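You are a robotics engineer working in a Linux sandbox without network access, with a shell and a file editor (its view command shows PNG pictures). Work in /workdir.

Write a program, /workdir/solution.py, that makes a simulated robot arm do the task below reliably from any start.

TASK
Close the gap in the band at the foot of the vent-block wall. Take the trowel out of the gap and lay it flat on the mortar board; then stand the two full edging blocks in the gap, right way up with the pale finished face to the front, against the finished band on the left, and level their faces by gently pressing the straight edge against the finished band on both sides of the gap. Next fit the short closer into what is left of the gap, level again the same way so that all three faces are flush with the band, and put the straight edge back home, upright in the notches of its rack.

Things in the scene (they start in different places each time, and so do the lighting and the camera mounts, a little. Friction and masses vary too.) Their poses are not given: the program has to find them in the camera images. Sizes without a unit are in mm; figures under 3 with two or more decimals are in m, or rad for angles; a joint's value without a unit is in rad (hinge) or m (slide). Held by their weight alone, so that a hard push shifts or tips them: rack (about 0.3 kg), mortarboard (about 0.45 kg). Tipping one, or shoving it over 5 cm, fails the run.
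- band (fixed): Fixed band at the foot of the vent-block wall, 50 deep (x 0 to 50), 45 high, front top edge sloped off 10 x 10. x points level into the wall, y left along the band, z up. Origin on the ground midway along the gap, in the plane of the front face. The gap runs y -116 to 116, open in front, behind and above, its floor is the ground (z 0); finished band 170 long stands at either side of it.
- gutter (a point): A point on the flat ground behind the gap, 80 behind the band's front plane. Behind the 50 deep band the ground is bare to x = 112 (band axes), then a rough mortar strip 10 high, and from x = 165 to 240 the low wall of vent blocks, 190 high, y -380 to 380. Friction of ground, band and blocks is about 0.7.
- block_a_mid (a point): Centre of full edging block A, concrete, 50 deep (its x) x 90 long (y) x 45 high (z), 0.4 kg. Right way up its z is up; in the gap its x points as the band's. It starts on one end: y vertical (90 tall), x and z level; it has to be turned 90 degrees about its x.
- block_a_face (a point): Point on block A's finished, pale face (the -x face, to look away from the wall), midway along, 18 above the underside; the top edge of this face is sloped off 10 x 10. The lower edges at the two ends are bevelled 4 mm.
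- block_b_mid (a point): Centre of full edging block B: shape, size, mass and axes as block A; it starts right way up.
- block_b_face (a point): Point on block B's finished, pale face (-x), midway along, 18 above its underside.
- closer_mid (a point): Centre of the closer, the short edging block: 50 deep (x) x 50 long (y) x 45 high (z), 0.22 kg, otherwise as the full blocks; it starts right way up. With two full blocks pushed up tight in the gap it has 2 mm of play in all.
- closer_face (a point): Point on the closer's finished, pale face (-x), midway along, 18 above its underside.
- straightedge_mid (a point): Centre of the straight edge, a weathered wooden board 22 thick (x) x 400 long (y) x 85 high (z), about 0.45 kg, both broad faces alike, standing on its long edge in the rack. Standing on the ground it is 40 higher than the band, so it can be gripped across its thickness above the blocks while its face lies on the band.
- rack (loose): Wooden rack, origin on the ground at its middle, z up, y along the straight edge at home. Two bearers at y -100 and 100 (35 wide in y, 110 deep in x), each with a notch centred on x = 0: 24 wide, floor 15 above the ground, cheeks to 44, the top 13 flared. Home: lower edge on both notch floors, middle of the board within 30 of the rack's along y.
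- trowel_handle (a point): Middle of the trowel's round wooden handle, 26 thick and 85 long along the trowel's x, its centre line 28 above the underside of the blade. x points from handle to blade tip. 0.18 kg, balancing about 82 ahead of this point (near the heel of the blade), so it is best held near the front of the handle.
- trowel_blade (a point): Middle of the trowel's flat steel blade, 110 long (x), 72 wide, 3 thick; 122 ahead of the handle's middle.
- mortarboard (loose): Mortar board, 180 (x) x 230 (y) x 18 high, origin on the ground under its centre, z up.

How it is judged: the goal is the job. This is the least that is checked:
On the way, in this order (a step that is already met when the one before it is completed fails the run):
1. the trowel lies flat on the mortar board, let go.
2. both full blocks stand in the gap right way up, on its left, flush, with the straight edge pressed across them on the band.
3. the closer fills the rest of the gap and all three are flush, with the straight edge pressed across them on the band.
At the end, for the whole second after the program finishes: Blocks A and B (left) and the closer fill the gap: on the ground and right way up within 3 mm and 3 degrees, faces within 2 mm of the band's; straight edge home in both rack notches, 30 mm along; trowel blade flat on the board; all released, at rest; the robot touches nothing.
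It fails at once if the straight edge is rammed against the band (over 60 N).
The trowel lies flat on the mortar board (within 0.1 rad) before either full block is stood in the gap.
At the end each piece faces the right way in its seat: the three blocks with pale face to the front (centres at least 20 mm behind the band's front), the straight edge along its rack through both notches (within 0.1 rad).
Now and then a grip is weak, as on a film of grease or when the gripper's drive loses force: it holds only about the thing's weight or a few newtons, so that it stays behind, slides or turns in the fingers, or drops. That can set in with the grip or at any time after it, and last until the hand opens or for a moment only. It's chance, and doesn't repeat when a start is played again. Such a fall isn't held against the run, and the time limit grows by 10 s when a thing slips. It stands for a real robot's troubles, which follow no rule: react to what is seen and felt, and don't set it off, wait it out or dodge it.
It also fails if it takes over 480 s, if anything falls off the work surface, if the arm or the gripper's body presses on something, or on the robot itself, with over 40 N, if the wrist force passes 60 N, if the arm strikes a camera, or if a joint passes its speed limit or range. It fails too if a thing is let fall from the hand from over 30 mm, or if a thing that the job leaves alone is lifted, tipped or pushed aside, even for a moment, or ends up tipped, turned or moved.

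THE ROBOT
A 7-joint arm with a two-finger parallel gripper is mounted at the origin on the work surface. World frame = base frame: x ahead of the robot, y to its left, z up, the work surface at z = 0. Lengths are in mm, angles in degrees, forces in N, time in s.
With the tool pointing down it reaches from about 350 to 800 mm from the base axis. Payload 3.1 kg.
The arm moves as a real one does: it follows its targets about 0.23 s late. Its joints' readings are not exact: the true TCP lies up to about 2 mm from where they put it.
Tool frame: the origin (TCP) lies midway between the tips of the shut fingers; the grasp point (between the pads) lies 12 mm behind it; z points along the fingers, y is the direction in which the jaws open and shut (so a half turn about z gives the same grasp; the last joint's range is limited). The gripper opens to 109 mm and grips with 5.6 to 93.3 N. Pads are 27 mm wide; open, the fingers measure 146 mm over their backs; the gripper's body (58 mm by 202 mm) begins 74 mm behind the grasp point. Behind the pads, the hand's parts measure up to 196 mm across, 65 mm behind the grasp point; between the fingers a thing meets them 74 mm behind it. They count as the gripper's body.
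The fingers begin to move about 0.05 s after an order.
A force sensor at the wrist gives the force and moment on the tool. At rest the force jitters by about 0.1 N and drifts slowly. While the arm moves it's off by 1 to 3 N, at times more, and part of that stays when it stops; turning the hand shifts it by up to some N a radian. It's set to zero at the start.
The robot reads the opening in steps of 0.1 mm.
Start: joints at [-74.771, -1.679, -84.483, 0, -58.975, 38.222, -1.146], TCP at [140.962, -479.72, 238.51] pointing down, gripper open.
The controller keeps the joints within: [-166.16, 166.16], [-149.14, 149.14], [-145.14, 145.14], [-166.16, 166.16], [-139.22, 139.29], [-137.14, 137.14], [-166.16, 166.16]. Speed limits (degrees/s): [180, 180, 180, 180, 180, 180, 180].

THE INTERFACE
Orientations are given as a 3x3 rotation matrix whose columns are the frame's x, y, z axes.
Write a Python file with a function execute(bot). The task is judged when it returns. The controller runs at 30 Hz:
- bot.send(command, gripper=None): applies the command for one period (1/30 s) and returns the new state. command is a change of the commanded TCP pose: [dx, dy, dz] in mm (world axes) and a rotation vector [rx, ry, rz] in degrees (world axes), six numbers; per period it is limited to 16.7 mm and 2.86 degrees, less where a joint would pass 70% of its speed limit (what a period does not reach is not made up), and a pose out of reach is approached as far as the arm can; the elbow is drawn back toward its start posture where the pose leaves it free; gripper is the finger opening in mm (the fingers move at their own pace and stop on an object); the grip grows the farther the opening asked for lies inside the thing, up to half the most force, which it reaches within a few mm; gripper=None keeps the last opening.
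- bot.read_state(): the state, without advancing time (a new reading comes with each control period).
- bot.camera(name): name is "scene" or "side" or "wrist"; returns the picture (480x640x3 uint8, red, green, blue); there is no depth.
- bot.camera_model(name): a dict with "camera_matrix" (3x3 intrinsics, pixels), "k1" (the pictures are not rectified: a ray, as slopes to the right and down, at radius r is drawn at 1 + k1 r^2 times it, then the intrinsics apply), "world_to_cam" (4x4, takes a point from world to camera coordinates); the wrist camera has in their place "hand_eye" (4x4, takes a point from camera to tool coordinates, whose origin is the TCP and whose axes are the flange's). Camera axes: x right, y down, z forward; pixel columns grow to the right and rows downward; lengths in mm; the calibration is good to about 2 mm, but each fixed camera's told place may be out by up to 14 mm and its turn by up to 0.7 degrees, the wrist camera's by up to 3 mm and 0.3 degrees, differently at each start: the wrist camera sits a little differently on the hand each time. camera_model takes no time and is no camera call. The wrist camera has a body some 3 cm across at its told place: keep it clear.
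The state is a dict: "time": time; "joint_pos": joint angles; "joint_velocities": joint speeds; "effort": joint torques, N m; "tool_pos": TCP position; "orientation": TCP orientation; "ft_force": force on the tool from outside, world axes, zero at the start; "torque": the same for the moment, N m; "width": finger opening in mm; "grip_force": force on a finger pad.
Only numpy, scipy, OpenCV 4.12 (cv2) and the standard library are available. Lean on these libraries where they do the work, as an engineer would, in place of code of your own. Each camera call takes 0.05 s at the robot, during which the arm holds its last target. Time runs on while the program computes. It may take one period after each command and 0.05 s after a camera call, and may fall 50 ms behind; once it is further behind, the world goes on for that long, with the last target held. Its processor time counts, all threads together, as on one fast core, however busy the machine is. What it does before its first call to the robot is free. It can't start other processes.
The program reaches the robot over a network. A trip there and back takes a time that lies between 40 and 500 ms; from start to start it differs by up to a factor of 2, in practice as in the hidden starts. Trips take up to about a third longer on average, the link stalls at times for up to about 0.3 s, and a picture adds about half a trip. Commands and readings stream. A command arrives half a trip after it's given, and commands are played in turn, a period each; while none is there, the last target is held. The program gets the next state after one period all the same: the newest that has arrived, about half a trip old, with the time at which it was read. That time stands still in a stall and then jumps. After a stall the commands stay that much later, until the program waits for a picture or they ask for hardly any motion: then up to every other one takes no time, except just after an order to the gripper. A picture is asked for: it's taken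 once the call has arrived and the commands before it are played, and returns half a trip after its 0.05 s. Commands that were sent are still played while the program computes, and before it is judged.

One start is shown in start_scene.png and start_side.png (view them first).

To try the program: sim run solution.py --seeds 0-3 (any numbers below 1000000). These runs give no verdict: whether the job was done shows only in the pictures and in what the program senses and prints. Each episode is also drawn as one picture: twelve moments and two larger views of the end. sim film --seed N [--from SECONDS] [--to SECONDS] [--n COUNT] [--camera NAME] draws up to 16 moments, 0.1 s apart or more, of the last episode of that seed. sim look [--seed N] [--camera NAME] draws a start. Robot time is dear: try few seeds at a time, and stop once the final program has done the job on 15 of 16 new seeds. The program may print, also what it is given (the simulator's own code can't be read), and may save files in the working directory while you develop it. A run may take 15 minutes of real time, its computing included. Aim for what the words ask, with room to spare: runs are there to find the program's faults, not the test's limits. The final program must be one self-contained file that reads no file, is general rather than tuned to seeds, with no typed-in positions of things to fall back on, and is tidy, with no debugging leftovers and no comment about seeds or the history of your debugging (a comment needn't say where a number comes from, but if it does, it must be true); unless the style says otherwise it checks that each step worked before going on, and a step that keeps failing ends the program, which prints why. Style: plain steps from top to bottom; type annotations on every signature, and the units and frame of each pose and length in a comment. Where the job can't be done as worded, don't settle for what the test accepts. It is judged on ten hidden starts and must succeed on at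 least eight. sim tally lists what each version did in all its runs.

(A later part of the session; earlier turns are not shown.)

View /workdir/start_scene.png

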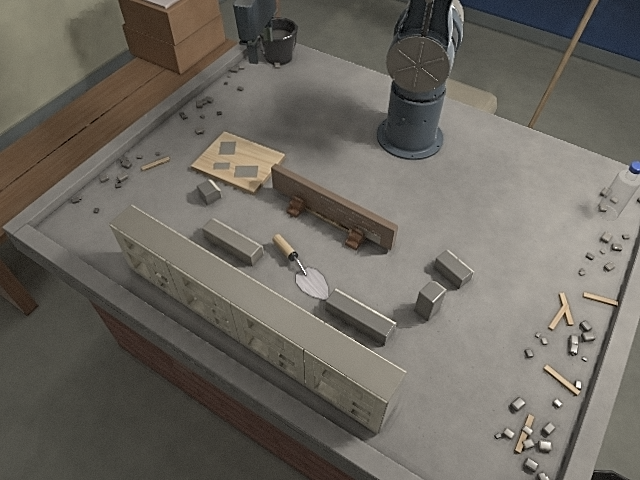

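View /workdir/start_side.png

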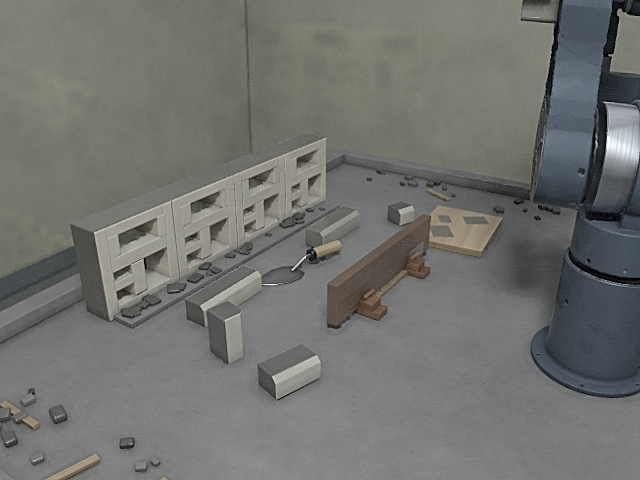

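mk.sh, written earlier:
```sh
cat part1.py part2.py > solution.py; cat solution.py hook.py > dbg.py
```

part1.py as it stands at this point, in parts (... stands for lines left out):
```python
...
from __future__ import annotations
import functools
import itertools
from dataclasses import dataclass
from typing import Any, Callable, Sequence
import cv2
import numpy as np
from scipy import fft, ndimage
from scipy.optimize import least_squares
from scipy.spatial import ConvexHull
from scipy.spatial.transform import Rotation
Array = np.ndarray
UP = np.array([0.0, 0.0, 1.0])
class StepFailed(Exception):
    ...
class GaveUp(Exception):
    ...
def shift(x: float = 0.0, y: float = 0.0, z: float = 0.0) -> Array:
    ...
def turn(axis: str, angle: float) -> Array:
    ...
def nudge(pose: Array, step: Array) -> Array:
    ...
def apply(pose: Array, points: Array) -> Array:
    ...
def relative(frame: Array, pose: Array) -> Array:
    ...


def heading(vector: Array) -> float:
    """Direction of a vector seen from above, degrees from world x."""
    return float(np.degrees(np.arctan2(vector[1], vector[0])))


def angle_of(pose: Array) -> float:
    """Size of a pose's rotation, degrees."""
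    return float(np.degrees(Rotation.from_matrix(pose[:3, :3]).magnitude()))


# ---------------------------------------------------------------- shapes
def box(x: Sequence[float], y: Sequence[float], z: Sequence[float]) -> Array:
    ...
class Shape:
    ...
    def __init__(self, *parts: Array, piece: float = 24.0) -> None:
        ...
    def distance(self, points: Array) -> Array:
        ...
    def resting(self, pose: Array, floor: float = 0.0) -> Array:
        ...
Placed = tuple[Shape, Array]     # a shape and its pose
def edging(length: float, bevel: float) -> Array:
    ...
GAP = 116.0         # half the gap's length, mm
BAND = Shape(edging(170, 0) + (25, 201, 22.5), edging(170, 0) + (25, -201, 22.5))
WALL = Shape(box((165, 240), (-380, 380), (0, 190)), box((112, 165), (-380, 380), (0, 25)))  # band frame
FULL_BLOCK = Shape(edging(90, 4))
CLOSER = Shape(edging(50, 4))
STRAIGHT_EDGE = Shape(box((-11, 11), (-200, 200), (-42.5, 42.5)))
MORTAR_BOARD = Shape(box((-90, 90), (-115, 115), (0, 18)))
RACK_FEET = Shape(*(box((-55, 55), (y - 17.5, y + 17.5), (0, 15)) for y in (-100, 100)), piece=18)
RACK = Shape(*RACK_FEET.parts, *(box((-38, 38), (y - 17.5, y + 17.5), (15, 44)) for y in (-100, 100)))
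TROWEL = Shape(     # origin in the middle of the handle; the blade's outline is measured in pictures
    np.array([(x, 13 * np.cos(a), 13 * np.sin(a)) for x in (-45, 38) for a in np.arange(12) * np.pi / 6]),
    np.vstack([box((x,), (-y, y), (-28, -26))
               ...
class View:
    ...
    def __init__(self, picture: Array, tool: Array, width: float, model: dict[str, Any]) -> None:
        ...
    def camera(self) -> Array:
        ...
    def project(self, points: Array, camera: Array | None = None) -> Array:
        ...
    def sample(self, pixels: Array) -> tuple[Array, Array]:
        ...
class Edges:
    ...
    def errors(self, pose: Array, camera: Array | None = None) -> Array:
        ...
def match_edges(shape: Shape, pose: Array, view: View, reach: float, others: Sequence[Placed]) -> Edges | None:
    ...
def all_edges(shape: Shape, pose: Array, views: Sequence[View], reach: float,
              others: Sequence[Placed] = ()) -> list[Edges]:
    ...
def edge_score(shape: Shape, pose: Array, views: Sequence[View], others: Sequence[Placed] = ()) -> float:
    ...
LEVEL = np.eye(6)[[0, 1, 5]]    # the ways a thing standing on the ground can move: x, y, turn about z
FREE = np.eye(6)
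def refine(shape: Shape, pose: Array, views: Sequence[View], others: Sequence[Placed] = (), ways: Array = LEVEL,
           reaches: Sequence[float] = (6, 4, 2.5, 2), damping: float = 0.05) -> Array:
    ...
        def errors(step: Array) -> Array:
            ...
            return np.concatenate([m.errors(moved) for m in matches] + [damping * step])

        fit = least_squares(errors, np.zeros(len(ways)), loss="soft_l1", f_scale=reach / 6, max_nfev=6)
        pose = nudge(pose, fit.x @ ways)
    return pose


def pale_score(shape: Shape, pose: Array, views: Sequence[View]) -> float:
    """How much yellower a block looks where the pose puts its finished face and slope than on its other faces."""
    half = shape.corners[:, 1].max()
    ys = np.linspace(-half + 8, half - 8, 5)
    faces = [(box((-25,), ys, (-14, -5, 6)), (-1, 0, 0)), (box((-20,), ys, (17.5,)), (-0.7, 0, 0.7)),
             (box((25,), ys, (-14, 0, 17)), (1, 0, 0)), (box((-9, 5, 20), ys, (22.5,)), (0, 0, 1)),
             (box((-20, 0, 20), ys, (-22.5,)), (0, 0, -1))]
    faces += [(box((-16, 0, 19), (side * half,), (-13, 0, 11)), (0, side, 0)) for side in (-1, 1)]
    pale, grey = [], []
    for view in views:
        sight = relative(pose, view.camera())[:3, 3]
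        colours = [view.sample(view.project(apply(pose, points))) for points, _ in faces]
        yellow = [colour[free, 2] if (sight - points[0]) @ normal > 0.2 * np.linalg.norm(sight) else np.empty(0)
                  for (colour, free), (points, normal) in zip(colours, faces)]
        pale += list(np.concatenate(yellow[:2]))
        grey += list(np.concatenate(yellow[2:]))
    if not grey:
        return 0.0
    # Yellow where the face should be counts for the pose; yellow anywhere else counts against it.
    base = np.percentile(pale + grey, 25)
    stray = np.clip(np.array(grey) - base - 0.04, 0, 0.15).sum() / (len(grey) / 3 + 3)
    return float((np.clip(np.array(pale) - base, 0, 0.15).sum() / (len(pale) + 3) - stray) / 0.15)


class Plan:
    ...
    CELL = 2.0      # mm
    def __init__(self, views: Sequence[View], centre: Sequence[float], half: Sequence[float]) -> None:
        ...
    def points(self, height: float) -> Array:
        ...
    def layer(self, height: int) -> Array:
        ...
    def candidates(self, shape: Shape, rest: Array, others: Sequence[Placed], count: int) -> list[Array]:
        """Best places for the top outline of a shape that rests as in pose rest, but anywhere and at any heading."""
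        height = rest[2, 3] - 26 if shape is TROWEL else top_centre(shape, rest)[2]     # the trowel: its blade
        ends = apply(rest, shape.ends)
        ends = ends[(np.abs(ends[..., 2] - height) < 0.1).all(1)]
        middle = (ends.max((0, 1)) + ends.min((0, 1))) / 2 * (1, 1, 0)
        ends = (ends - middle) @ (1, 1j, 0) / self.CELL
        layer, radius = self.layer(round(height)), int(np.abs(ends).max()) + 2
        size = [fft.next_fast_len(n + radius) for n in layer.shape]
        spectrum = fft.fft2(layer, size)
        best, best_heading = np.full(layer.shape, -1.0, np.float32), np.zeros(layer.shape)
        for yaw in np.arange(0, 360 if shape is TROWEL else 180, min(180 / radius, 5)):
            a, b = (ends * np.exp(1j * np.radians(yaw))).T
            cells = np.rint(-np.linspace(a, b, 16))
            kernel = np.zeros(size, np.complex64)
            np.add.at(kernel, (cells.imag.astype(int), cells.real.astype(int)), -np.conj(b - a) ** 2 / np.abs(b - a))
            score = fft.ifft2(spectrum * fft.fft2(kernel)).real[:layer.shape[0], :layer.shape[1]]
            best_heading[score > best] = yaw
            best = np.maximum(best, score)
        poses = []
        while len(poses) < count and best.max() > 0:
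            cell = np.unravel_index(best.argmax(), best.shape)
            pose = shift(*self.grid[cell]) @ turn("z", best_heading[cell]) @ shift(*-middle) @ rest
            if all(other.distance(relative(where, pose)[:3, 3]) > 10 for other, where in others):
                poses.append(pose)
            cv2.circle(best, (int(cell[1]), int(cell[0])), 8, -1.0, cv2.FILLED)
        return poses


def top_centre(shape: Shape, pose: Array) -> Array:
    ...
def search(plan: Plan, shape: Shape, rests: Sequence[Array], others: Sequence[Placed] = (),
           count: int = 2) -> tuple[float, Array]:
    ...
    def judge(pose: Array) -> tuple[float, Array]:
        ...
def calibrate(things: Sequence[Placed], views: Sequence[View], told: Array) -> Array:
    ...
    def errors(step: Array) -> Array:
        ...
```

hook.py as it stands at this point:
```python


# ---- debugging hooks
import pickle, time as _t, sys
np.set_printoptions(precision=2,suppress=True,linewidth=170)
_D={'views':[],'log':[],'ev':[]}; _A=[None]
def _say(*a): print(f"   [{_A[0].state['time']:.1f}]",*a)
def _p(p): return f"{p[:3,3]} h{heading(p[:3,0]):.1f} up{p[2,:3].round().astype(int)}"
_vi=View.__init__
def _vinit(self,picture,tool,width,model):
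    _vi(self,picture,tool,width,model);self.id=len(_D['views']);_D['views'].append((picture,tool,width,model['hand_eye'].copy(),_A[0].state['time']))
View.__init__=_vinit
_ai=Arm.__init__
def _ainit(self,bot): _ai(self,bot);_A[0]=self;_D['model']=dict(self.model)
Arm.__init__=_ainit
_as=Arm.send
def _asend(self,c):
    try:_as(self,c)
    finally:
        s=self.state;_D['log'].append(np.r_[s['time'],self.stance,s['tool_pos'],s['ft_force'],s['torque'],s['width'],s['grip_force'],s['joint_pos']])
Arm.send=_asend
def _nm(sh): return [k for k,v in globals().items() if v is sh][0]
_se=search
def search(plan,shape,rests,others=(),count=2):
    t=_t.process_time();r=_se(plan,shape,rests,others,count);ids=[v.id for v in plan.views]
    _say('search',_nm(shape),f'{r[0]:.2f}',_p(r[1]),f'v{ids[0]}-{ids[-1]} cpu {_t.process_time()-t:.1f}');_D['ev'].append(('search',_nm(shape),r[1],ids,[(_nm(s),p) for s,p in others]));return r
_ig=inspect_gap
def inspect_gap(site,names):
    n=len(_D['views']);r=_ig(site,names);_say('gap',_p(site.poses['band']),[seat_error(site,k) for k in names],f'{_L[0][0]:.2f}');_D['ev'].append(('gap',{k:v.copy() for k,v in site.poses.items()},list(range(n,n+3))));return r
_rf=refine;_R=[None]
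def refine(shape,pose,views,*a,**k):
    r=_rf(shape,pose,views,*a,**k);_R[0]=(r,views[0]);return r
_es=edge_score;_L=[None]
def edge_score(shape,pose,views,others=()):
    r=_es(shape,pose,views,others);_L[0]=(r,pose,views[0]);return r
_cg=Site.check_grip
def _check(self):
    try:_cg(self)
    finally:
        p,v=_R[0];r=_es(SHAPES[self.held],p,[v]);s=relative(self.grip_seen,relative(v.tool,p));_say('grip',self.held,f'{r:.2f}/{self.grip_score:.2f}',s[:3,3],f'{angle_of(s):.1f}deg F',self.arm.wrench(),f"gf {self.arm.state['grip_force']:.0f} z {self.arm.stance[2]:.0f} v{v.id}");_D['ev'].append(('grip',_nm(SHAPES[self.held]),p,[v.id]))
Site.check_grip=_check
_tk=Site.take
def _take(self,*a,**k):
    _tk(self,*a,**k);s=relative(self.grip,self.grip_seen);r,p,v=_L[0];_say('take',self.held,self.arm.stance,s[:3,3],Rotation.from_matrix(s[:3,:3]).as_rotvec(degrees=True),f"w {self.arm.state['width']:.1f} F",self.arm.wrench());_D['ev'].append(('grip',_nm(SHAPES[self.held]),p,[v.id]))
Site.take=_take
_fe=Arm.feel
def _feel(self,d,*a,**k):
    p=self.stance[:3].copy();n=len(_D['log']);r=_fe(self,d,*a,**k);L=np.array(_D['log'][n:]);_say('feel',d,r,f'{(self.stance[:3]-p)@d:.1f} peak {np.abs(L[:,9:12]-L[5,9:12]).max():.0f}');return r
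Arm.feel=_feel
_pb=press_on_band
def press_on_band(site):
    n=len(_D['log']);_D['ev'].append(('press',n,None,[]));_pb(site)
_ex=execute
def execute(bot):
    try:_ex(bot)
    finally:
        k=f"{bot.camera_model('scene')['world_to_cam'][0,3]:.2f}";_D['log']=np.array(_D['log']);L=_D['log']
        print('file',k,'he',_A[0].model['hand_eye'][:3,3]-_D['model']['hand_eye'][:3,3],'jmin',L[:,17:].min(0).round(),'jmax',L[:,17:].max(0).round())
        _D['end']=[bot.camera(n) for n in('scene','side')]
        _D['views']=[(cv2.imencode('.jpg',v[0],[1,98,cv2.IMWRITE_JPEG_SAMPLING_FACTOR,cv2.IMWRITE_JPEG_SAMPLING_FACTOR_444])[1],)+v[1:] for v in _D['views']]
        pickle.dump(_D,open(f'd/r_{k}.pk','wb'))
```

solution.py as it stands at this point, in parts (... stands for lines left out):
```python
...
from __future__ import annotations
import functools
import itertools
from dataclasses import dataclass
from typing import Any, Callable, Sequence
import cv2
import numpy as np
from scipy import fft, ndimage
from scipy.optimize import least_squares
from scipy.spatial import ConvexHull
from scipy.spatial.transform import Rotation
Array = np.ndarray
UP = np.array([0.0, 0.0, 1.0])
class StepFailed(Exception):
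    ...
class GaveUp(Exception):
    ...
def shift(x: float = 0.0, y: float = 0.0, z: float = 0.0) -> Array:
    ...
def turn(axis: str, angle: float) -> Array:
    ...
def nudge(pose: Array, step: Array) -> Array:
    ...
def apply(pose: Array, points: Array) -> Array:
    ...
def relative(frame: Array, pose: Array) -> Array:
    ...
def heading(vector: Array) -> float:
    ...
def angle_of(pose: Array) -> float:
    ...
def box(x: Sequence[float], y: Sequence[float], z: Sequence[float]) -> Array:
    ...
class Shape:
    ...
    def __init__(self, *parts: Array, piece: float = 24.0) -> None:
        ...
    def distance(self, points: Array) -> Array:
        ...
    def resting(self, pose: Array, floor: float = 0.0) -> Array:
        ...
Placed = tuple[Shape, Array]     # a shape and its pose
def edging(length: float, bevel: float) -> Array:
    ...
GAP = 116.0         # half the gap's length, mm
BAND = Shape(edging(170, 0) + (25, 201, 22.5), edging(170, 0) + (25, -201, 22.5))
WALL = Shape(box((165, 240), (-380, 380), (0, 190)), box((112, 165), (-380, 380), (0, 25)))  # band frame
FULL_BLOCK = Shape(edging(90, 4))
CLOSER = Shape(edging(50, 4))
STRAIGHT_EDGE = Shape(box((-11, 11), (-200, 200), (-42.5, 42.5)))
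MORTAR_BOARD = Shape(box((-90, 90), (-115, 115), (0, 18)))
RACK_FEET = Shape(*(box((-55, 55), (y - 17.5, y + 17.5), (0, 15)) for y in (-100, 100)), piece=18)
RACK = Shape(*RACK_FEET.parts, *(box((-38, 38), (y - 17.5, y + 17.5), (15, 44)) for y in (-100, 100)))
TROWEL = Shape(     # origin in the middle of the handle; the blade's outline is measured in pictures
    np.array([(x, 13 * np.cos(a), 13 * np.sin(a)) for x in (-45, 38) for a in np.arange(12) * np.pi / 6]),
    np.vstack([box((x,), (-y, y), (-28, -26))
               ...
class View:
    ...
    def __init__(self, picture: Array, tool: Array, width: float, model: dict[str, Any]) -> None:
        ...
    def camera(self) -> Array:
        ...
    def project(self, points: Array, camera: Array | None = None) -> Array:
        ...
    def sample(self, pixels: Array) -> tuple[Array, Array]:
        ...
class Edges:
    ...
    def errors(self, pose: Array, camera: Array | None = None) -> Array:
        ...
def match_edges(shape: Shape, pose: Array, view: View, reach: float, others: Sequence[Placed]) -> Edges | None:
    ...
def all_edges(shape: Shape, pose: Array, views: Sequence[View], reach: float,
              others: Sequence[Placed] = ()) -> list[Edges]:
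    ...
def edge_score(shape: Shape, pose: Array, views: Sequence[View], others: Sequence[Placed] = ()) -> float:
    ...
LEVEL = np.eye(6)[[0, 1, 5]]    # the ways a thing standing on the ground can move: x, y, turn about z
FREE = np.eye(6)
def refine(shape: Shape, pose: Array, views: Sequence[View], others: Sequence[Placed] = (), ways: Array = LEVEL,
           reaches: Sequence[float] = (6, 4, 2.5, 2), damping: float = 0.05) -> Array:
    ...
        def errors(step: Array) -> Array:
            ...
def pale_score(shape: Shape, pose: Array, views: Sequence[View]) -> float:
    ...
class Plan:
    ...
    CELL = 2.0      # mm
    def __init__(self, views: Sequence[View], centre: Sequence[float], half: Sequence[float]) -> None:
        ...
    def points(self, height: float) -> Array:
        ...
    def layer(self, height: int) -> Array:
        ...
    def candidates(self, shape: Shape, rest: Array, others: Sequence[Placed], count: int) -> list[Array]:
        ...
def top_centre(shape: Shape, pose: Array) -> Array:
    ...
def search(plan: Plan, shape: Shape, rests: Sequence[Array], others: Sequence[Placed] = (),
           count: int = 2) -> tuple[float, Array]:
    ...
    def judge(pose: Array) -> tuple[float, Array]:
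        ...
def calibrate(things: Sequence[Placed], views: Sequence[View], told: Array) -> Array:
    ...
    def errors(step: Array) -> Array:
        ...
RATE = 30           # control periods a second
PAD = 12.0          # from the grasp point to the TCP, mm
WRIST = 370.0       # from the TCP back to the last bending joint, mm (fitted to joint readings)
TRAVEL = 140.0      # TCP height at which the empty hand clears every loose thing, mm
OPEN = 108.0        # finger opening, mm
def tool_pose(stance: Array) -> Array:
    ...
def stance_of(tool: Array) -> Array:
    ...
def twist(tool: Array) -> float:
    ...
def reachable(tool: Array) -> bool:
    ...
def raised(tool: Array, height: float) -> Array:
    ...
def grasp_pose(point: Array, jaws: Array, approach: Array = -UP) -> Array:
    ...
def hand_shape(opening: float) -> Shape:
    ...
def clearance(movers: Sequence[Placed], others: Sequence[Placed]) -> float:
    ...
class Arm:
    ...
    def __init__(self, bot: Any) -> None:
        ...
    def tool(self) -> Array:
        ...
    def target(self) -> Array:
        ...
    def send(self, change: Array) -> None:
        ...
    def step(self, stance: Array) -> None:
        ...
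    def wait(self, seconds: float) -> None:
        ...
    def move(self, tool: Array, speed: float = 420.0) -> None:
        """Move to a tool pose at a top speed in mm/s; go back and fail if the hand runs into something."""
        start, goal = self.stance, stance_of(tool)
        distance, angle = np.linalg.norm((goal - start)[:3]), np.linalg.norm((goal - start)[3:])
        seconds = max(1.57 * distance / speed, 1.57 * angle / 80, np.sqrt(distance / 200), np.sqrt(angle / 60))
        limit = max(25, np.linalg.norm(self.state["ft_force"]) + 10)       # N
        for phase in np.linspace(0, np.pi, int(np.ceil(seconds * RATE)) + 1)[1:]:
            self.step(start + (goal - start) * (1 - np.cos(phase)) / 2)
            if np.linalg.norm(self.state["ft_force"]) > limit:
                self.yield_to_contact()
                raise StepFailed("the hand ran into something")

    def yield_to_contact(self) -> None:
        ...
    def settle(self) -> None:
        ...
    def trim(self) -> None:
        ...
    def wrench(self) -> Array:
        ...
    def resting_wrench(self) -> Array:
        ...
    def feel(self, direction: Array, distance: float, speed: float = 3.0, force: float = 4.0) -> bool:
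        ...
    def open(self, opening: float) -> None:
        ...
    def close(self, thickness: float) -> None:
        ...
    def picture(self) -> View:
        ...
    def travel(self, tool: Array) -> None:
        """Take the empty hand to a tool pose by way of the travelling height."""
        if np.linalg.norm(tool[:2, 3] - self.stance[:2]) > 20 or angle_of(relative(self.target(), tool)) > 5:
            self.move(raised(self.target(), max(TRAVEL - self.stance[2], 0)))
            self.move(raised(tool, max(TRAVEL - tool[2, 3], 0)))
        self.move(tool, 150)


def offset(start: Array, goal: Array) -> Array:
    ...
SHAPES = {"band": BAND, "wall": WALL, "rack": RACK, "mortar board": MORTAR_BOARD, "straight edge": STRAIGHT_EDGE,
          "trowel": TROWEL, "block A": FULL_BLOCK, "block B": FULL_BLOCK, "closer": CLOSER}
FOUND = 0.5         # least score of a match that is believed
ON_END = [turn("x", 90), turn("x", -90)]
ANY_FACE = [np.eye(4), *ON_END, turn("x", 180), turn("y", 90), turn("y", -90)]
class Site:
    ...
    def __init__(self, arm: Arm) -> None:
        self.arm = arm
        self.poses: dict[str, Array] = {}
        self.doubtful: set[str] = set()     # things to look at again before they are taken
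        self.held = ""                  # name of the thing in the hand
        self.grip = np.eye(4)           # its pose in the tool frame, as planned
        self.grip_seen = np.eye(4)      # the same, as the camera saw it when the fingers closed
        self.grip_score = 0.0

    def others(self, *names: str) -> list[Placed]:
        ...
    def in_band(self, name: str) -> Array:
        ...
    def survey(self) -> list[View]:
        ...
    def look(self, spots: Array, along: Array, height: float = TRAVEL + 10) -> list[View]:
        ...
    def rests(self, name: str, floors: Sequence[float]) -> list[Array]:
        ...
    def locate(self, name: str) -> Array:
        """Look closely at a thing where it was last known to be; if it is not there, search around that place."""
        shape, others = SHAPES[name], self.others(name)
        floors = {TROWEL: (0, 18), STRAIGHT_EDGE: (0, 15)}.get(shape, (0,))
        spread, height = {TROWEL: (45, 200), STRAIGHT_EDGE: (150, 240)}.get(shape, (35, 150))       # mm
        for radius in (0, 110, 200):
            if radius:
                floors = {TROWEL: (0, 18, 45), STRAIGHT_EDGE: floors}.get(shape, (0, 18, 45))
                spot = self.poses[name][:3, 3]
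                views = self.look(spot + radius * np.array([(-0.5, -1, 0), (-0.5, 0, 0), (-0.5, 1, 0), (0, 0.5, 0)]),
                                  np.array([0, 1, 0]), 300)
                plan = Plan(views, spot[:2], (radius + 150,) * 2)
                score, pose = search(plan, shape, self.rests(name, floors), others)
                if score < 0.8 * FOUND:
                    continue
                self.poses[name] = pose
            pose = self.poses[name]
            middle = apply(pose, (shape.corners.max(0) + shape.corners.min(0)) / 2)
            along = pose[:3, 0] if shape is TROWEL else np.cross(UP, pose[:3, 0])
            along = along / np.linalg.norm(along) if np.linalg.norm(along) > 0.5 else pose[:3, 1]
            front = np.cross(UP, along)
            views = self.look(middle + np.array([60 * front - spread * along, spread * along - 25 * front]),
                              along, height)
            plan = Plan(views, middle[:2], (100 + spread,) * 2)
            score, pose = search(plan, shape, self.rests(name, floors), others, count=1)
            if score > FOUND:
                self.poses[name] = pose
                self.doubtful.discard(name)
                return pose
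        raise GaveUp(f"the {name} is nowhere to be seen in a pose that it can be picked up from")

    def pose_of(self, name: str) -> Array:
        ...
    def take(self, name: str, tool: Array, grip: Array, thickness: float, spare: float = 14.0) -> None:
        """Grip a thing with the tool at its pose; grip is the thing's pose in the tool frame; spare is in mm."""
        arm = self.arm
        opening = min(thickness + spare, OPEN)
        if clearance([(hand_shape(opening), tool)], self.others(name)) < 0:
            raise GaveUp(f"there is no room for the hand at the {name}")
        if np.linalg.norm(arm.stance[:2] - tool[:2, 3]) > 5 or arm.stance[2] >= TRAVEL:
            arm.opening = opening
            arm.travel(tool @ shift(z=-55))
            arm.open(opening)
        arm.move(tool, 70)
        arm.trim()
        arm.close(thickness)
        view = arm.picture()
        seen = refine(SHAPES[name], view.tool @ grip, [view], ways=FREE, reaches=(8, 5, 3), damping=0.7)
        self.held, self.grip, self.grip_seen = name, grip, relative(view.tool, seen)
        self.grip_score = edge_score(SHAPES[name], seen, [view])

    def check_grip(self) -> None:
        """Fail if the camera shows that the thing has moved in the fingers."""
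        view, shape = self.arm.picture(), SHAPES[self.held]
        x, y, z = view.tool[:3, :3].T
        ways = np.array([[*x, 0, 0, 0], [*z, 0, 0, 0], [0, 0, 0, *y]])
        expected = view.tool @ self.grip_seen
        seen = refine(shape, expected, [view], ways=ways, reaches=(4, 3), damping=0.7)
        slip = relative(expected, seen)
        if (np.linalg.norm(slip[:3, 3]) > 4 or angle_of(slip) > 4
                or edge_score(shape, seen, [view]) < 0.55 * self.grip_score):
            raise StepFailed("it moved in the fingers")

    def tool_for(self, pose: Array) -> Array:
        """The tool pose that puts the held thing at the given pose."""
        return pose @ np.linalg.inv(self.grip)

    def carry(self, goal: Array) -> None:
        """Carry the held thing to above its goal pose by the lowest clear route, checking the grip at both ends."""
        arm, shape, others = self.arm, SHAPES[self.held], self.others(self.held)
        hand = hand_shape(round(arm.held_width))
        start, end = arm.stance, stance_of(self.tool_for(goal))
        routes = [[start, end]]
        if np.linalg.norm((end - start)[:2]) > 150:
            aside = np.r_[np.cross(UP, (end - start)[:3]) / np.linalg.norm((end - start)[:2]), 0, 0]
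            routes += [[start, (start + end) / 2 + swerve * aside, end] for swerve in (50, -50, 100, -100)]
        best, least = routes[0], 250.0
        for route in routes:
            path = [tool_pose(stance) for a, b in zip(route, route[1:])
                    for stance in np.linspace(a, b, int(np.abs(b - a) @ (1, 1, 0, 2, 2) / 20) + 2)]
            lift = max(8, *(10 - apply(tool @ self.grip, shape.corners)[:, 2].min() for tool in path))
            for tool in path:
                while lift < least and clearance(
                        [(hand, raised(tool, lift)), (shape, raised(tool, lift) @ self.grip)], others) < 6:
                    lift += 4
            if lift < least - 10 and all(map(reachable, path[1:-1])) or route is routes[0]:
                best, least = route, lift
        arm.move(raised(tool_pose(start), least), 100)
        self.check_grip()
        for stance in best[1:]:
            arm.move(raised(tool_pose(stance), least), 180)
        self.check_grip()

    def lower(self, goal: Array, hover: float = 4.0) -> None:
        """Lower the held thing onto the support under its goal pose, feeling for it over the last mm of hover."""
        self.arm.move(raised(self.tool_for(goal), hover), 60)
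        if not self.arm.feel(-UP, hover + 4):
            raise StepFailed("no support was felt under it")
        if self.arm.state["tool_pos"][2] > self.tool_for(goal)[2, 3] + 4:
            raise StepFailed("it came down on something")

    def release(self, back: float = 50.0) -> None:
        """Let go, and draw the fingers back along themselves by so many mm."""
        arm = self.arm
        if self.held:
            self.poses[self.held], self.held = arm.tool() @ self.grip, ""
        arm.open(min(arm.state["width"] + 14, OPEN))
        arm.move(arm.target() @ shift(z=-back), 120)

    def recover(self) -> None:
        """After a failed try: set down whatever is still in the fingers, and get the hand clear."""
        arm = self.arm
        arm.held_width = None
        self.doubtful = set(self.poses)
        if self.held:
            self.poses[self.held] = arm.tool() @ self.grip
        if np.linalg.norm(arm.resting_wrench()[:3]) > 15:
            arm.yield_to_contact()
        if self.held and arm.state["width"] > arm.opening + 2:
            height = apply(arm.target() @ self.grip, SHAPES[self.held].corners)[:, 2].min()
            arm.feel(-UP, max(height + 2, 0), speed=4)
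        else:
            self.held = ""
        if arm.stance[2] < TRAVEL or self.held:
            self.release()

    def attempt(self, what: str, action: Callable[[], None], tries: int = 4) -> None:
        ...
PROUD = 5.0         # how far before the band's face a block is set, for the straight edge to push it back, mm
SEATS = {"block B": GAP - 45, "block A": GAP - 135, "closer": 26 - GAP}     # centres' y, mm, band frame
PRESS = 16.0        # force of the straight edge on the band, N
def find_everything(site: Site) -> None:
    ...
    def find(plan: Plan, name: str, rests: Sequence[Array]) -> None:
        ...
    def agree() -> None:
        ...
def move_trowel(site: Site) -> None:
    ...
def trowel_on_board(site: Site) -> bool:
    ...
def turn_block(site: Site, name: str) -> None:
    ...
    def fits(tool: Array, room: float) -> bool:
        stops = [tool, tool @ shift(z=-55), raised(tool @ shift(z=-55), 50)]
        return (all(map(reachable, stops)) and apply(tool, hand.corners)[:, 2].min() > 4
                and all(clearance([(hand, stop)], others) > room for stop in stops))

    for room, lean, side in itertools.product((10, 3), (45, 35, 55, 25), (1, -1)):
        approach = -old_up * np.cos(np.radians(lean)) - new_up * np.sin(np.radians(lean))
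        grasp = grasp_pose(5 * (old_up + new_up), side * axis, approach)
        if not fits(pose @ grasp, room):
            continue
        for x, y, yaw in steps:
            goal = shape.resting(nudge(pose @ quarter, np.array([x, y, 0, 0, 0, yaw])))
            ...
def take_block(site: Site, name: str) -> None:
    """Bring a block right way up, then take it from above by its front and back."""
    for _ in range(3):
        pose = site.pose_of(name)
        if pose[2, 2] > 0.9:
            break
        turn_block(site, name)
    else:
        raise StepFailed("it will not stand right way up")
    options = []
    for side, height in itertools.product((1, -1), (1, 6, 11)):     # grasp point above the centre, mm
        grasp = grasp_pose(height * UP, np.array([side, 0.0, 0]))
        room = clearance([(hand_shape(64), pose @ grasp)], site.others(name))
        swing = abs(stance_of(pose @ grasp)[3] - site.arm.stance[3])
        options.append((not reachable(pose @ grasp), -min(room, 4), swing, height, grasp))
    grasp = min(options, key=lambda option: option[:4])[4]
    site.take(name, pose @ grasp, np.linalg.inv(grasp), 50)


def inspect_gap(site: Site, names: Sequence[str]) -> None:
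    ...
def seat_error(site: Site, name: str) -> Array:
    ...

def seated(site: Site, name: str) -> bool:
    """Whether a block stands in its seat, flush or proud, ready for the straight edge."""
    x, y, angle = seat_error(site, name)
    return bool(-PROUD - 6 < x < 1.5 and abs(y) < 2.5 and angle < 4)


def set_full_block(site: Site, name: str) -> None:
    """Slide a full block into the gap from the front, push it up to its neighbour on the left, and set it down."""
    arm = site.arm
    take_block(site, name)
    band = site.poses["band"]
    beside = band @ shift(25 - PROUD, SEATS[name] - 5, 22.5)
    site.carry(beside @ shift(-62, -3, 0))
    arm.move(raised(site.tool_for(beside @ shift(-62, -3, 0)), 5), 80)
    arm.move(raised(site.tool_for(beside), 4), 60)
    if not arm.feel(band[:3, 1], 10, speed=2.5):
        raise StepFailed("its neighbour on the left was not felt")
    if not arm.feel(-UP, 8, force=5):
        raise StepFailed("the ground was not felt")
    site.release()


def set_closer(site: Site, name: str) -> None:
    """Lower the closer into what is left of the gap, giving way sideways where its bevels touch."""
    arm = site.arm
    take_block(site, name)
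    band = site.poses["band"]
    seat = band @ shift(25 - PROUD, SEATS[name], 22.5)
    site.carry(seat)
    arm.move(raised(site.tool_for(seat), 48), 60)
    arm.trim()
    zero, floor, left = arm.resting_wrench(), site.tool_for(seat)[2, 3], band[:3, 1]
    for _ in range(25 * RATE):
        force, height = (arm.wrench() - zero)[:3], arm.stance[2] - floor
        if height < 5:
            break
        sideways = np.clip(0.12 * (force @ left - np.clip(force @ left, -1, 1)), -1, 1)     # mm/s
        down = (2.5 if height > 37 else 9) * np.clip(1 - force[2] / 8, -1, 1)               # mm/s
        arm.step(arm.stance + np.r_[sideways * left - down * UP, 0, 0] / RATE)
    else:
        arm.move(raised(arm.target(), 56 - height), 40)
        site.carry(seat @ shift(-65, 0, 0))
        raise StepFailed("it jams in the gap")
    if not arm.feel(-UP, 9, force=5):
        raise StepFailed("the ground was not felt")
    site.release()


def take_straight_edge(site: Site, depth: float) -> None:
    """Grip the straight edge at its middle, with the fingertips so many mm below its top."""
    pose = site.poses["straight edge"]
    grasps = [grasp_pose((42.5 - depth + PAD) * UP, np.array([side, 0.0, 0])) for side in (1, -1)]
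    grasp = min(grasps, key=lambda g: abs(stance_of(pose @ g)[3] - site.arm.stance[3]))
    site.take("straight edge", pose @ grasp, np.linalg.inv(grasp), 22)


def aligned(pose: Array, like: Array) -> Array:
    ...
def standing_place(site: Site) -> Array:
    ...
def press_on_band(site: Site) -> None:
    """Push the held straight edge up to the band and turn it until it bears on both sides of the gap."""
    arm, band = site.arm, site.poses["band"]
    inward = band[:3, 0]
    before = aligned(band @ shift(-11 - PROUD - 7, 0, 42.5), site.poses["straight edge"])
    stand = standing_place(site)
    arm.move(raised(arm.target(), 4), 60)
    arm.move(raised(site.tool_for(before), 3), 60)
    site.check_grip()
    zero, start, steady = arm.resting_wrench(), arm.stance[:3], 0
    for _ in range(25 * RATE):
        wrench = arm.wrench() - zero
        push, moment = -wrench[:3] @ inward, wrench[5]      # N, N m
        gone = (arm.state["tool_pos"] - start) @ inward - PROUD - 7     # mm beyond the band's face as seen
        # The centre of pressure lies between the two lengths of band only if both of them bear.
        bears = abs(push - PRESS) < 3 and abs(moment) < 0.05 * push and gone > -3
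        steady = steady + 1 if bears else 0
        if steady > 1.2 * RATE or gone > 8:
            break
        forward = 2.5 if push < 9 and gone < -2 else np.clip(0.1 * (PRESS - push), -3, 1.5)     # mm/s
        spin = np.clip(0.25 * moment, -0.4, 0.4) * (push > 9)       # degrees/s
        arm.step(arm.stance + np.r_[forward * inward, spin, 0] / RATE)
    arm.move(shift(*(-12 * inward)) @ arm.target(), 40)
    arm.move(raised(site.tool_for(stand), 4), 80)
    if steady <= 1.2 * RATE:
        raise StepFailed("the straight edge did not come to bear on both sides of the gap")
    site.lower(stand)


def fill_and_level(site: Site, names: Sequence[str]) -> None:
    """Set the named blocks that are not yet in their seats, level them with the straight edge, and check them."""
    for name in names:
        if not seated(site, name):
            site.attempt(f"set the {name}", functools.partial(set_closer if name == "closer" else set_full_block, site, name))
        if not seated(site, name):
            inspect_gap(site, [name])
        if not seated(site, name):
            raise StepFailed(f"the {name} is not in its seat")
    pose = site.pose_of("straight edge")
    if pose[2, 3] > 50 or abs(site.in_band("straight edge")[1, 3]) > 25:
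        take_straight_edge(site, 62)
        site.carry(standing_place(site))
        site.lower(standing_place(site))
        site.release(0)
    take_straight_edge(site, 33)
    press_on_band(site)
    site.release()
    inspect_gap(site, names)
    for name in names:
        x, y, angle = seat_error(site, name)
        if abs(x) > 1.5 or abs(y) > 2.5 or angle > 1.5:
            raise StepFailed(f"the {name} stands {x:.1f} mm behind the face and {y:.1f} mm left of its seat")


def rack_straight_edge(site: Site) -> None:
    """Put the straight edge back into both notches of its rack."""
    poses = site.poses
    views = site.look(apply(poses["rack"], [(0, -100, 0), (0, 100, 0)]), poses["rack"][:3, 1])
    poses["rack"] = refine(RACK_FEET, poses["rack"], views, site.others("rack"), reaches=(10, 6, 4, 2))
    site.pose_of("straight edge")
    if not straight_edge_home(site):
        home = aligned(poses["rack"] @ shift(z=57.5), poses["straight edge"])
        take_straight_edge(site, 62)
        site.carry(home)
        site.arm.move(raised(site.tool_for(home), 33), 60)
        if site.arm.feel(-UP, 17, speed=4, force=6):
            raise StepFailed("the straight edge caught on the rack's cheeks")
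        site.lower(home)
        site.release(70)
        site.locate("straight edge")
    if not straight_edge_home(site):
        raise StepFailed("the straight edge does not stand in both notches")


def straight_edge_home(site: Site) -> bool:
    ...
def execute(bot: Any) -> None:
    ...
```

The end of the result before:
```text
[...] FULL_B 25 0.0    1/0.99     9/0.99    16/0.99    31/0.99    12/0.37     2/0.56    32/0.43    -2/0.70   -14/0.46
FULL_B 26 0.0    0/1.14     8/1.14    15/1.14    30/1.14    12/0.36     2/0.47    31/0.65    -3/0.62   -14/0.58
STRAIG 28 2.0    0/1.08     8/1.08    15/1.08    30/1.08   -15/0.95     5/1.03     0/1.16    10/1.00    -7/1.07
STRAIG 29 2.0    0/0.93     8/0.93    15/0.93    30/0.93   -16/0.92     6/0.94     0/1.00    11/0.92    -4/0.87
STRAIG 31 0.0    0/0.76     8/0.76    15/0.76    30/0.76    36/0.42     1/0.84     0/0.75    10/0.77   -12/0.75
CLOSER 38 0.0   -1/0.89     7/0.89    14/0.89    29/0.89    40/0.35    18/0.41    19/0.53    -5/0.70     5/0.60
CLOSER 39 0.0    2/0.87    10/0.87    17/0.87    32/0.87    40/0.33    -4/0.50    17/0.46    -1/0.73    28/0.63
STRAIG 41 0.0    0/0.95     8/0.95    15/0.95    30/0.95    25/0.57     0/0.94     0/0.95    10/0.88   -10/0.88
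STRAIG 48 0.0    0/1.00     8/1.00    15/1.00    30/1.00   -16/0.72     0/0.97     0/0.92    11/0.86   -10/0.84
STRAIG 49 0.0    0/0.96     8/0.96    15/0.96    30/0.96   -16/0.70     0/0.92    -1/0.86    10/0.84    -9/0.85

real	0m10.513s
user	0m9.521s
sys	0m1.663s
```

```bash
cd /workdir; python3 - <<'E'
s=open('part1.py').read()
def rep(a,b):
    global s
    assert s.count(a)==1,(a,s.count(a)); s=s.replace(a,b)
rep('''def pale_score(''','''def best_drop(shape: Shape, pose: Array, view: View) -> tuple[float, float]:
    """How far (mm) straight below the pose the shape fits a close view best, and how well (0 to 1)."""
    drops, scores = np.arange(-16.0, 41.0), []
    for drop in drops:
        lower = shift(z=-drop) @ pose
        edges = match_edges(shape, lower, view, 3, ())
        if edges is None:
            scores.append(0.0)
            continue
        miss = edges.errors(lower) / (edges.strength + 1e-6)
        scores.append(edges.strength @ np.exp(-(miss / 1.5) ** 2) / (len(miss) + 3))
    smooth = ndimage.gaussian_filter1d(scores, 1.5)
    return float(drops[smooth.argmax()]), float(smooth.max())


def pale_score(''')
rep("[:3, 3]) > 10 for other","[:3, 3]) > 5 for other")
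rep('''def angle_of(''','''def levelled(pose: Array) -> Array:
    """The pose tipped about its origin so that its most nearly vertical axis is vertical."""
    axis = np.abs(pose[2, :3]).argmax()
    tip, _ = Rotation.align_vectors([UP * np.sign(pose[2, axis])], [pose[:3, axis]])
    return nudge(pose, np.r_[0, 0, 0, tip.as_rotvec(degrees=True)])


def angle_of(''')
open('part1.py','w').write(s)

s=open('part2.py').read()
rep("np.linalg.norm((goal - start)[3:])","np.abs(goal - start)[3:].sum()")
a=s.index("    def feel(");b=s.index("    def open(")
s=s[:a]+'''    def feel(self, direction: Array, distance: float, brisk: float = 0.0, force: float = 4.0) -> bool:
        """Creep so many mm along a world direction until something resists with the force (N); True if it did.

        The first brisk mm, where no contact is expected, are taken faster.
        """
        zero = self.resting_wrench()
        speeds = [5.5] * int(brisk / 5.5 * RATE) + [3.0] * int((distance - brisk) / 3.0 * RATE)     # mm/s
        for speed in speeds + [0.0] * (RATE * 2 // 3):
            self.step(self.stance + np.r_[direction, 0, 0] * speed / RATE)
            if (zero - self.wrench())[:3] @ direction > force:
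                self.yield_to_contact()
                self.wait(0.4)
                return True
        return False

'''+s[b:]
rep('''            self.move(raised(self.target(), max(TRAVEL - self.stance[2], 0)))
            self.move(raised(tool, max(TRAVEL - tool[2, 3], 0)))
''','''            height = TRAVEL + max(abs(self.stance[4]), abs(stance_of(tool)[4]))     # a leaning hand hangs lower
            self.move(raised(self.target(), max(height - self.stance[2], 0)))
            self.move(raised(tool, max(height - tool[2, 3], 0)))
''')
rep('''        self.grip_score = 0.0
''','''        self.grip_fit = 0.0, 0.0        # what best_drop gave for it then
''')
rep('''        self.grip_score = edge_score(SHAPES[name], seen, [view])
''','''        self.grip_fit = best_drop(SHAPES[name], seen, view)
        if arm.state["grip_force"] < 30:
            raise StepFailed(f"the fingers grip with only {arm.state['grip_force']:.0f} N")
''')
a=s.index("        view, shape = self.arm.picture(), SHAPES");b=s.index("    def tool_for")
s=s[:a]+'''        view = self.arm.picture()
        drop, score = best_drop(SHAPES[self.held], view.tool @ self.grip_seen, view)
        if abs(drop - self.grip_fit[0]) > 6.5 or score < 0.52 * self.grip_fit[1]:
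            raise StepFailed("it moved in the fingers")

'''+s[b:]
rep('''            routes += [[start, (start + end) / 2 + swerve * aside, end] for swerve in (50, -50, 100, -100)]
''','''            corners = [(start + end) / 2 + swerve * aside for swerve in (50, -50, 100, -100)]
            corners += [start + (end - start) * (share, 1 - share, 0.5, 0.5, 0.5) for share in (0.2, 0.8)]
            routes += [[start, corner, end] for corner in corners]
''')
rep('''            arm.move(raised(tool_pose(stance), least), 180)
        self.check_grip()
''','''            arm.move(raised(tool_pose(stance), least), 200)
            self.check_grip()
''')
rep("checking the grip at both ends","checking the grip at each stop")
a=s.index("    def lower(");b=s.index("    def release(")
s=s[:a]+'''    def lower(self, goal: Array) -> None:
        """Lower the held thing onto the support under its goal pose, feeling for it over the last 12 mm."""
        arm, tool = self.arm, self.tool_for(goal)
        height = float(np.clip(arm.stance[2] - tool[2, 3], 3, 12))
        arm.move(raised(tool, height), 60)
        if not arm.feel(-UP, height + 4, brisk=height - 3):
            raise StepFailed("no support was felt under it")
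        if arm.state["tool_pos"][2] > tool[2, 3] + 4:
            raise StepFailed("it came down on something")

'''+s[b:]
rep('''        self.doubtful = set(self.poses)
        if self.held:
            self.poses[self.held] = arm.tool() @ self.grip
        if np.linalg.norm(arm.resting_wrench()[:3]) > 15:''','''        if self.held:
            self.poses[self.held] = arm.tool() @ self.grip
        self.doubtful |= {name for name in self.poses
                          if SHAPES[name].distance(relative(self.poses[name], arm.tool())[:3, 3]) < 120}
        if np.linalg.norm(arm.resting_wrench()[:3]) > 12:''')
rep("arm.feel(-UP, max(height + 2, 0), speed=4)","arm.feel(-UP, max(height + 2, 0), brisk=max(height - 15, 0), force=8)")
rep('''            if score > FOUND:
''','''            if score < FOUND:       # it may lie aslant on something
                pose = refine(shape, pose, views, others, FREE, reaches=(14, 10, 8, 6, 4, 3, 2))
                score = edge_score(shape, pose, views, others) - 0.1
            if score > FOUND:
''')
rep("nudge(pose @ quarter,","nudge(levelled(pose) @ quarter,")
rep("(1, 6, 11)","(4, 8, 12)")
rep("abs(y) < 2.5 and angle < 4","abs(y) < 2 and angle < 4")
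rep("abs(y) > 2.5 or angle > 1.5","abs(y) > 2 or angle > 1.5")
a=s.index("def set_full_block");b=s.index("def take_straight_edge")
s=s[:a]+'''def set_block(site: Site, name: str) -> None:
    """Stand a block in its seat, a little proud: from the front if there is room, else from above."""
    site.pose_of(name)
    if name == "closer" and seated(site, name):
        return
    take_block(site, name)
    seat = site.poses["band"] @ shift(25 - PROUD, SEATS[name], 22.5)
    beside, before = seat @ shift(0, -5, 0), seat @ shift(-62, -8, 0)
    movers = [mover for pose in (beside, before)
              for mover in ((SHAPES[name], pose), (hand_shape(50), raised(site.tool_for(pose), 4)))]
    if clearance(movers, site.others(name)) > 1:
        slide_in(site, before, beside)
    else:
        lower_in(site, seat)
    site.release()


def slide_in(site: Site, before: Array, beside: Array) -> None:
    """Take the held block by way of the two poses into the gap, push it up to its left neighbour, set it down."""
    arm = site.arm
    site.carry(before)
    arm.move(raised(site.tool_for(before), 12), 80)
    if arm.feel(-UP, 8, brisk=8):
        raise StepFailed("it hangs too low in the fingers")
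    arm.move(raised(site.tool_for(beside), 4), 60)
    if not arm.feel(site.poses["band"][:3, 1], 12, force=6):
        raise StepFailed("its neighbour on the left was not felt")
    if not arm.feel(-UP, 9, force=6):
        raise StepFailed("the ground was not felt")


def lower_in(site: Site, seat: Array) -> None:
    """Lower the held block between its neighbours into its seat, giving way sideways where its bevels touch."""
    arm, source, left = site.arm, site.poses[site.held], site.poses["band"][:3, 1]
    site.carry(seat)
    arm.move(raised(site.tool_for(seat), 50), 60)
    arm.trim()
    zero, floor = arm.resting_wrench(), site.tool_for(seat)[2, 3]
    for _ in range(18 * RATE):
        force, height = (arm.wrench() - zero)[:3], arm.stance[2] - floor
        if height < 12:
            site.lower(shift(*(arm.stance[:2] - site.tool_for(seat)[:2, 3])) @ seat)
            return
        sideways = np.clip(0.2 * (force @ left - np.clip(force @ left, -1, 1)), -1.5, 1.5)      # mm/s
        down = (3 if height > 38 else 9) * np.clip(1 - force[2] / 8, -1, 1)                     # mm/s
        arm.step(arm.stance + np.r_[sideways * left - down * UP, 0, 0] / RATE)
    site.carry(source)
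    site.lower(source)
    raise StepFailed("it jams in the gap")


'''+s[b:]
rep('''functools.partial(set_closer if name == "closer" else set_full_block, site, name)''','''functools.partial(set_block, site, name)''')
rep('''        forward = 2.5 if push < 9 and gone < -2 else np.clip(0.1 * (PRESS - push), -3, 1.5)     # mm/s
        spin = np.clip(0.25 * moment, -0.4, 0.4) * (push > 9)       # degrees/s''','''        forward = np.clip(0.45 * (PRESS - push), -3.5, 3.5)         # mm/s
        spin = np.clip(0.5 * moment, -0.6, 0.6) * (push > 7)        # degrees/s''')
rep('''    for _ in range(25 * RATE):
        wrench''','''    for _ in range(20 * RATE):
        wrench''')
rep("arm.move(shift(*(-12 * inward)) @ arm.target(), 40)","arm.move(shift(*(-18 * inward)) @ arm.target(), 40)")
rep('''        site.arm.move(raised(site.tool_for(home), 33), 60)
        if site.arm.feel(-UP, 17, speed=4, force=6):''','''        site.arm.move(raised(site.tool_for(home), 38), 60)
        if site.arm.feel(-UP, 26, brisk=26, force=6):''')
open('part2.py','w').write(s)

s=open('hook.py').read()
a=s.index("_cg=Site.check_grip");b=s.index("_tk=")
s=s[:a]+'''_bd=best_drop;_B=[None]
def best_drop(*a):
    _B[0]=_bd(*a),a;return _B[0][0]
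_cg=Site.check_grip
def _check(self):
    _B[0]=None
    try:_cg(self)
    finally:
      if _B[0]:
        (d,r),(sh,p,v)=_B[0];_say('grip',self.held,f'{d-self.grip_fit[0]:.0f} {r/self.grip_fit[1]:.2f} Fz {self.arm.wrench()[2]:.1f}',f"gf {self.arm.state['grip_force']:.0f} z {self.arm.stance[2]:.0f} v{v.id}");_D['ev'].append(('grip',_nm(sh),p,[v.id]))
Site.check_grip=_check
'''+s[b:]
a=s.index("    _tk(self,*a,**k)");b=s.index("Site.take=")
s=s[:a]+'''    _tk(self,*a,**k);sh,p,v=_B[0][1];_say('take',self.held,self.arm.stance.round());_D['ev'].append(('grip',_nm(sh),p,[v.id]))
'''+s[b:]
rep(";_pb(site)",";_pb(site);L=np.array(_D['log'][n:]);_say('press',f'{L[-1,0]-L[0,0]:.1f}s max {-(L[:,9]-L[0,9]).min():.1f} dyaw {np.ptp(L[:,4]):.2f}')")
rep("_ex=execute","""_li=lower_in
def lower_in(site,seat):
    n=len(_D['log']);_li(site,seat);L=np.array(_D['log'][n:]);L=L[(np.linalg.norm(L[:,1:3]-seat[:2,3],axis=1)<8)&(L[:,3]>22)&(L[:,3]<64)];_say('lower_in ptp F',np.ptp(L[:,9:12],axis=0),'dy',L[-1,2]-L[0,2])
_ex=execute""")
open('hook.py','w').write(s)
E
sh mk.sh
cat > t4.py <<'E'
# planning only, random layouts
from solution import *
import time
rng=np.random.default_rng(0);U=rng.uniform
class FA:
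    held_width=50;opening=108;stance=np.array([600,0,140,270,0.]);state={}
    def move(s,t,v=0): s.stance=stance_of(t)
class FS(Site):
    def take(s,name,tool,grip,th,spare=14):
        c=clearance([(hand_shape(min(th+spare,OPEN)),tool)],s.others(name))
        if c<0: raise GaveUp(f'no room {name} {c}')
        s.held,s.grip=name,grip;s.arm.stance=stance_of(tool);s.arm.held_width=th;s.info.append((round(s.arm.stance[4]),round(c)))
    def check_grip(s): pass
    def lower(s,g): s.info.append(('lift',round(s.arm.stance[2]-s.tool_for(g)[2,3])));s.poses[s.held]=g
    def release(s,b=0): s.held=''
    def locate(s,n): return s.poses[n]
bad=0
for i in range(60):
    s=FS(FA());s.info=[];P=s.poses
    P['band']=P['wall']=shift(U(620,650),U(-30,30))@turn('z',U(-4,4));P['rack']=shift(U(420,440),U(-45,0))@turn('z',U(-4,4));P['straight edge']=P['rack']@shift(z=57.5)
    P['mortar board']=shift(U(385,410),-390)@turn('z',U(-6,6));P['closer']=shift(U(540,575),U(-380,-335),22.5)@turn('z',U(-35,35))
    P['trowel']=P['band']@shift(U(-60,-20),U(-70,-50),28)@turn('z',U(60,90))
    f=ON_END[i%2] if i<40 else ANY_FACE[3+i%3]
    P['block A']=FULL_BLOCK.resting(shift(rng.choice([U(415,445),U(550,590)]),U(320,355))@turn('z',U(-40,40) if i<40 else U(0,360))@f)
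    if clearance([(FULL_BLOCK,P['block A'])],s.others('block A'))<12: continue
    t=time.process_time()
    try: move_trowel(s);take_block(s,'block A')
    except (GaveUp,StepFailed) as e: s.info.append(str(e));bad+=1
    print(i,s.info,P['block A'][:2,3].round(),round(time.process_time()-t,1))
print(bad)
E
OMP_NUM_THREADS=1 OPENBLAS_NUM_THREADS=1 python3 t4.py
```

```text
0 [(0, 42), ('lift', 26), (-45, 30), ('lift', 20), (0, 99)] [437. 339.] 0.2
1 [(0, 35), ('lift', 38), (25, 58), ('lift', 20), (0, 102)] [531. 371.] 0.3
2 [(0, 42), ('lift', 30), 'there is no room to turn the block A over'] [422. 332.] 0.4
3 [(0, 32), ('lift', 50), (-45, 121), ('lift', 20), (0, 58)] [434. 335.] 0.2
4 [(0, 49), ('lift', 30), (-45, 26), ('lift', 20), (0, 66)] [539. 354.] 0.2
5 [(0, 44), ('lift', 50), (-35, 28), ('lift', 20), (0, 77)] [552. 426.] 0.2
6 [(0, 41), ('lift', 50), (-35, 52), ('lift', 20), (0, 101)] [422. 324.] 0.3
7 [(0, 42), ('lift', 14), (-45, 119), ('lift', 20), (0, 71)] [427. 322.] 0.2
8 [(0, 32), ('lift', 38), (-45, 15), ('lift', 20), (0, 42)] [549. 291.] 0.3
9 [(0, 57), ('lift', 42), (-35, 37), ('lift', 20), (0, 66)] [556. 383.] 0.2
10 [(0, 22), ('lift', 30), (-45, 22), ('lift', 20), (0, 33)] [523. 304.] 0.3
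11 [(0, 48), ('lift', 54), (25, 87), ('lift', 20), (0, 72)] [442. 352.] 0.2
12 [(0, 42), ('lift', 26), (-45, 29), ('lift', 20), (0, 58)] [582. 355.] 0.2
13 [(0, 48), ('lift', 54), (-45, 115), ('lift', 20), (0, 70)] [428. 323.] 0.1
14 [(0, 41), ('lift', 50), (-45, 40), ('lift', 20), (0, 115)] [436. 350.] 0.3
15 [(0, 34), ('lift', 30), (25, 29), ('lift', 20), (0, 55)] [487. 335.] 0.3
16 [(0, 48), ('lift', 54), (-45, 8), ('lift', 20), (0, 37)] [526. 295.] 0.2
17 [(0, 33), ('lift', 50), (25, 15), ('lift', 20), (0, 44)] [628. 407.] 0.3
18 [(0, 32), ('lift', 26), (-45, 31), ('lift', 20), (0, 62)] [566. 352.] 0.2
19 [(0, 26), ('lift', 38), 'there is no room to turn the block A over'] [558. 354.] 0.2
20 [(0, 30), ('lift', 50), (-45, 29), ('lift', 20), (0, 64)] [543. 336.] 0.3
21 [(0, 42), ('lift', 46), (35, 108), ('lift', 20), (0, 113)] [415. 395.] 0.3
22 [(0, 43), ('lift', 42), (-45, 36), ('lift', 20), (0, 105)] [422. 340.] 0.2
23 [(0, 38), ('lift', 46), (-45, 144), ('lift', 20), (0, 118)] [436. 354.] 0.3
24 [(0, 48), ('lift', 54), (-45, 7), ('lift', 20), (0, 36)] [545. 282.] 0.2
25 [(0, 43), ('lift', 30), 'there is no room to turn the block A over'] [562. 330.] 0.2
26 [(0, 48), ('lift', 46), (-45, 27), ('lift', 20), (0, 77)] [573. 375.] 0.2
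28 [(0, 51), ('lift', 38), (-45, 30), ('lift', 20), (0, 60)] [560. 327.] 0.3
29 [(0, 48), ('lift', 54), (-45, 125), ('lift', 20), (0, 70)] [467. 328.] 0.2
30 [(0, 38), ('lift', 38), (-45, 29), ('lift', 20), (0, 97)] [416. 328.] 0.3
31 [(0, 37), ('lift', 30), (45, 121), ('lift', 20), (0, 102)] [418. 352.] 0.2
32 [(0, 48), ('lift', 54), (-45, 18), ('lift', 20), (0, 53)] [537. 326.] 0.1
33 [(0, 28), ('lift', 30), (-45, 123), ('lift', 20), (0, 58)] [420. 332.] 0.2
34 [(0, 48), ('lift', 30), (-45, 25), ('lift', 20), (0, 66)] [585. 388.] 0.2
35 [(0, 41), ('lift', 14), 'there is no room to turn the block A over'] [569. 325.] 0.1
36 [(0, 36), ('lift', 26), 'there is no room to turn the block A over'] [425. 337.] 0.3
38 [(0, 57), ('lift', 42), (-45, 22), ('lift', 20), (0, 73)] [582. 364.] 0.3
39 [(0, 39), ('lift', 54), (-45, 99), ('lift', 20), (0, 70)] [445. 366.] 0.2
40 [(0, 54), ('lift', 30), (25, 6), ('lift', 19), (0, 41)] [540. 331.] 0.4
41 [(0, 42), ('lift', 14), (25, 61), ('lift', 19), (0, 71)] [437. 327.] 0.1
42 [(0, 31), ('lift', 46), 'there is no room to turn the block A over'] [553. 345.] 0.3
43 [(0, 23), ('lift', 38), 'there is no room to turn the block A over'] [569. 355.] 0.2
44 [(0, 29), ('lift', 50), (-45, 21), ('lift', 18), (0, 71)] [442. 351.] 0.2
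45 [(0, 33), ('lift', 14), (-45, 14), ('lift', 23), (-45, 37), ('lift', 20), (0, 58)] [570. 350.] 0.1
46 [(0, 45), ('lift', 30), (-45, 19), ('lift', 18), (0, 76)] [441. 336.] 0.2
47 [(0, 57), ('lift', 30), (-45, 66), ('lift', 18), (0, 56)] [571. 378.] 0.2
48 [(0, 50), ('lift', 54), (-45, 111), ('lift', 23), (-45, 122), ('lift', 20), (0, 70)] [443. 347.] 0.1
49 [(0, 33), ('lift', 50), 'there is no room to turn the block A over'] [569. 341.] 0.3
51 [(0, 32), ('lift', 14), (-25, 63), ('lift', 23), (25, 90), ('lift', 20), (0, 118)] [531. 426.] 0.2
52 [(0, 44), ('lift', 54), (-45, 34), ('lift', 18), (0, 88)] [435. 333.] 0.3
53 [(0, 38), ('lift', 14), (-45, 21), ('lift', 18), (0, 68)] [553. 333.] 0.2
54 [(0, 31), ('lift', 26), (-35, 23), ('lift', 23), (-45, 19), ('lift', 20), (0, 71)] [421. 325.] 0.2
55 [(0, 48), ('lift', 46), (25, 22), ('lift', 19), (0, 92)] [530. 413.] 0.4
56 [(0, 32), ('lift', 50), (-45, 53), ('lift', 18), (0, 104)] [430. 349.] 0.3
57 [(0, 55), ('lift', 14), (-25, 33), ('lift', 23), (-45, 134), ('lift', 20), (0, 96)] [389. 390.] 0.2
58 [(0, 34), ('lift', 50), (-45, 15), ('lift', 18), (0, 61)] [440. 331.] 0.2
59 [(0, 40), ('lift', 50), (-45, 26), ('lift', 18), (0, 58)] [534. 325.] 0.3
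8
```

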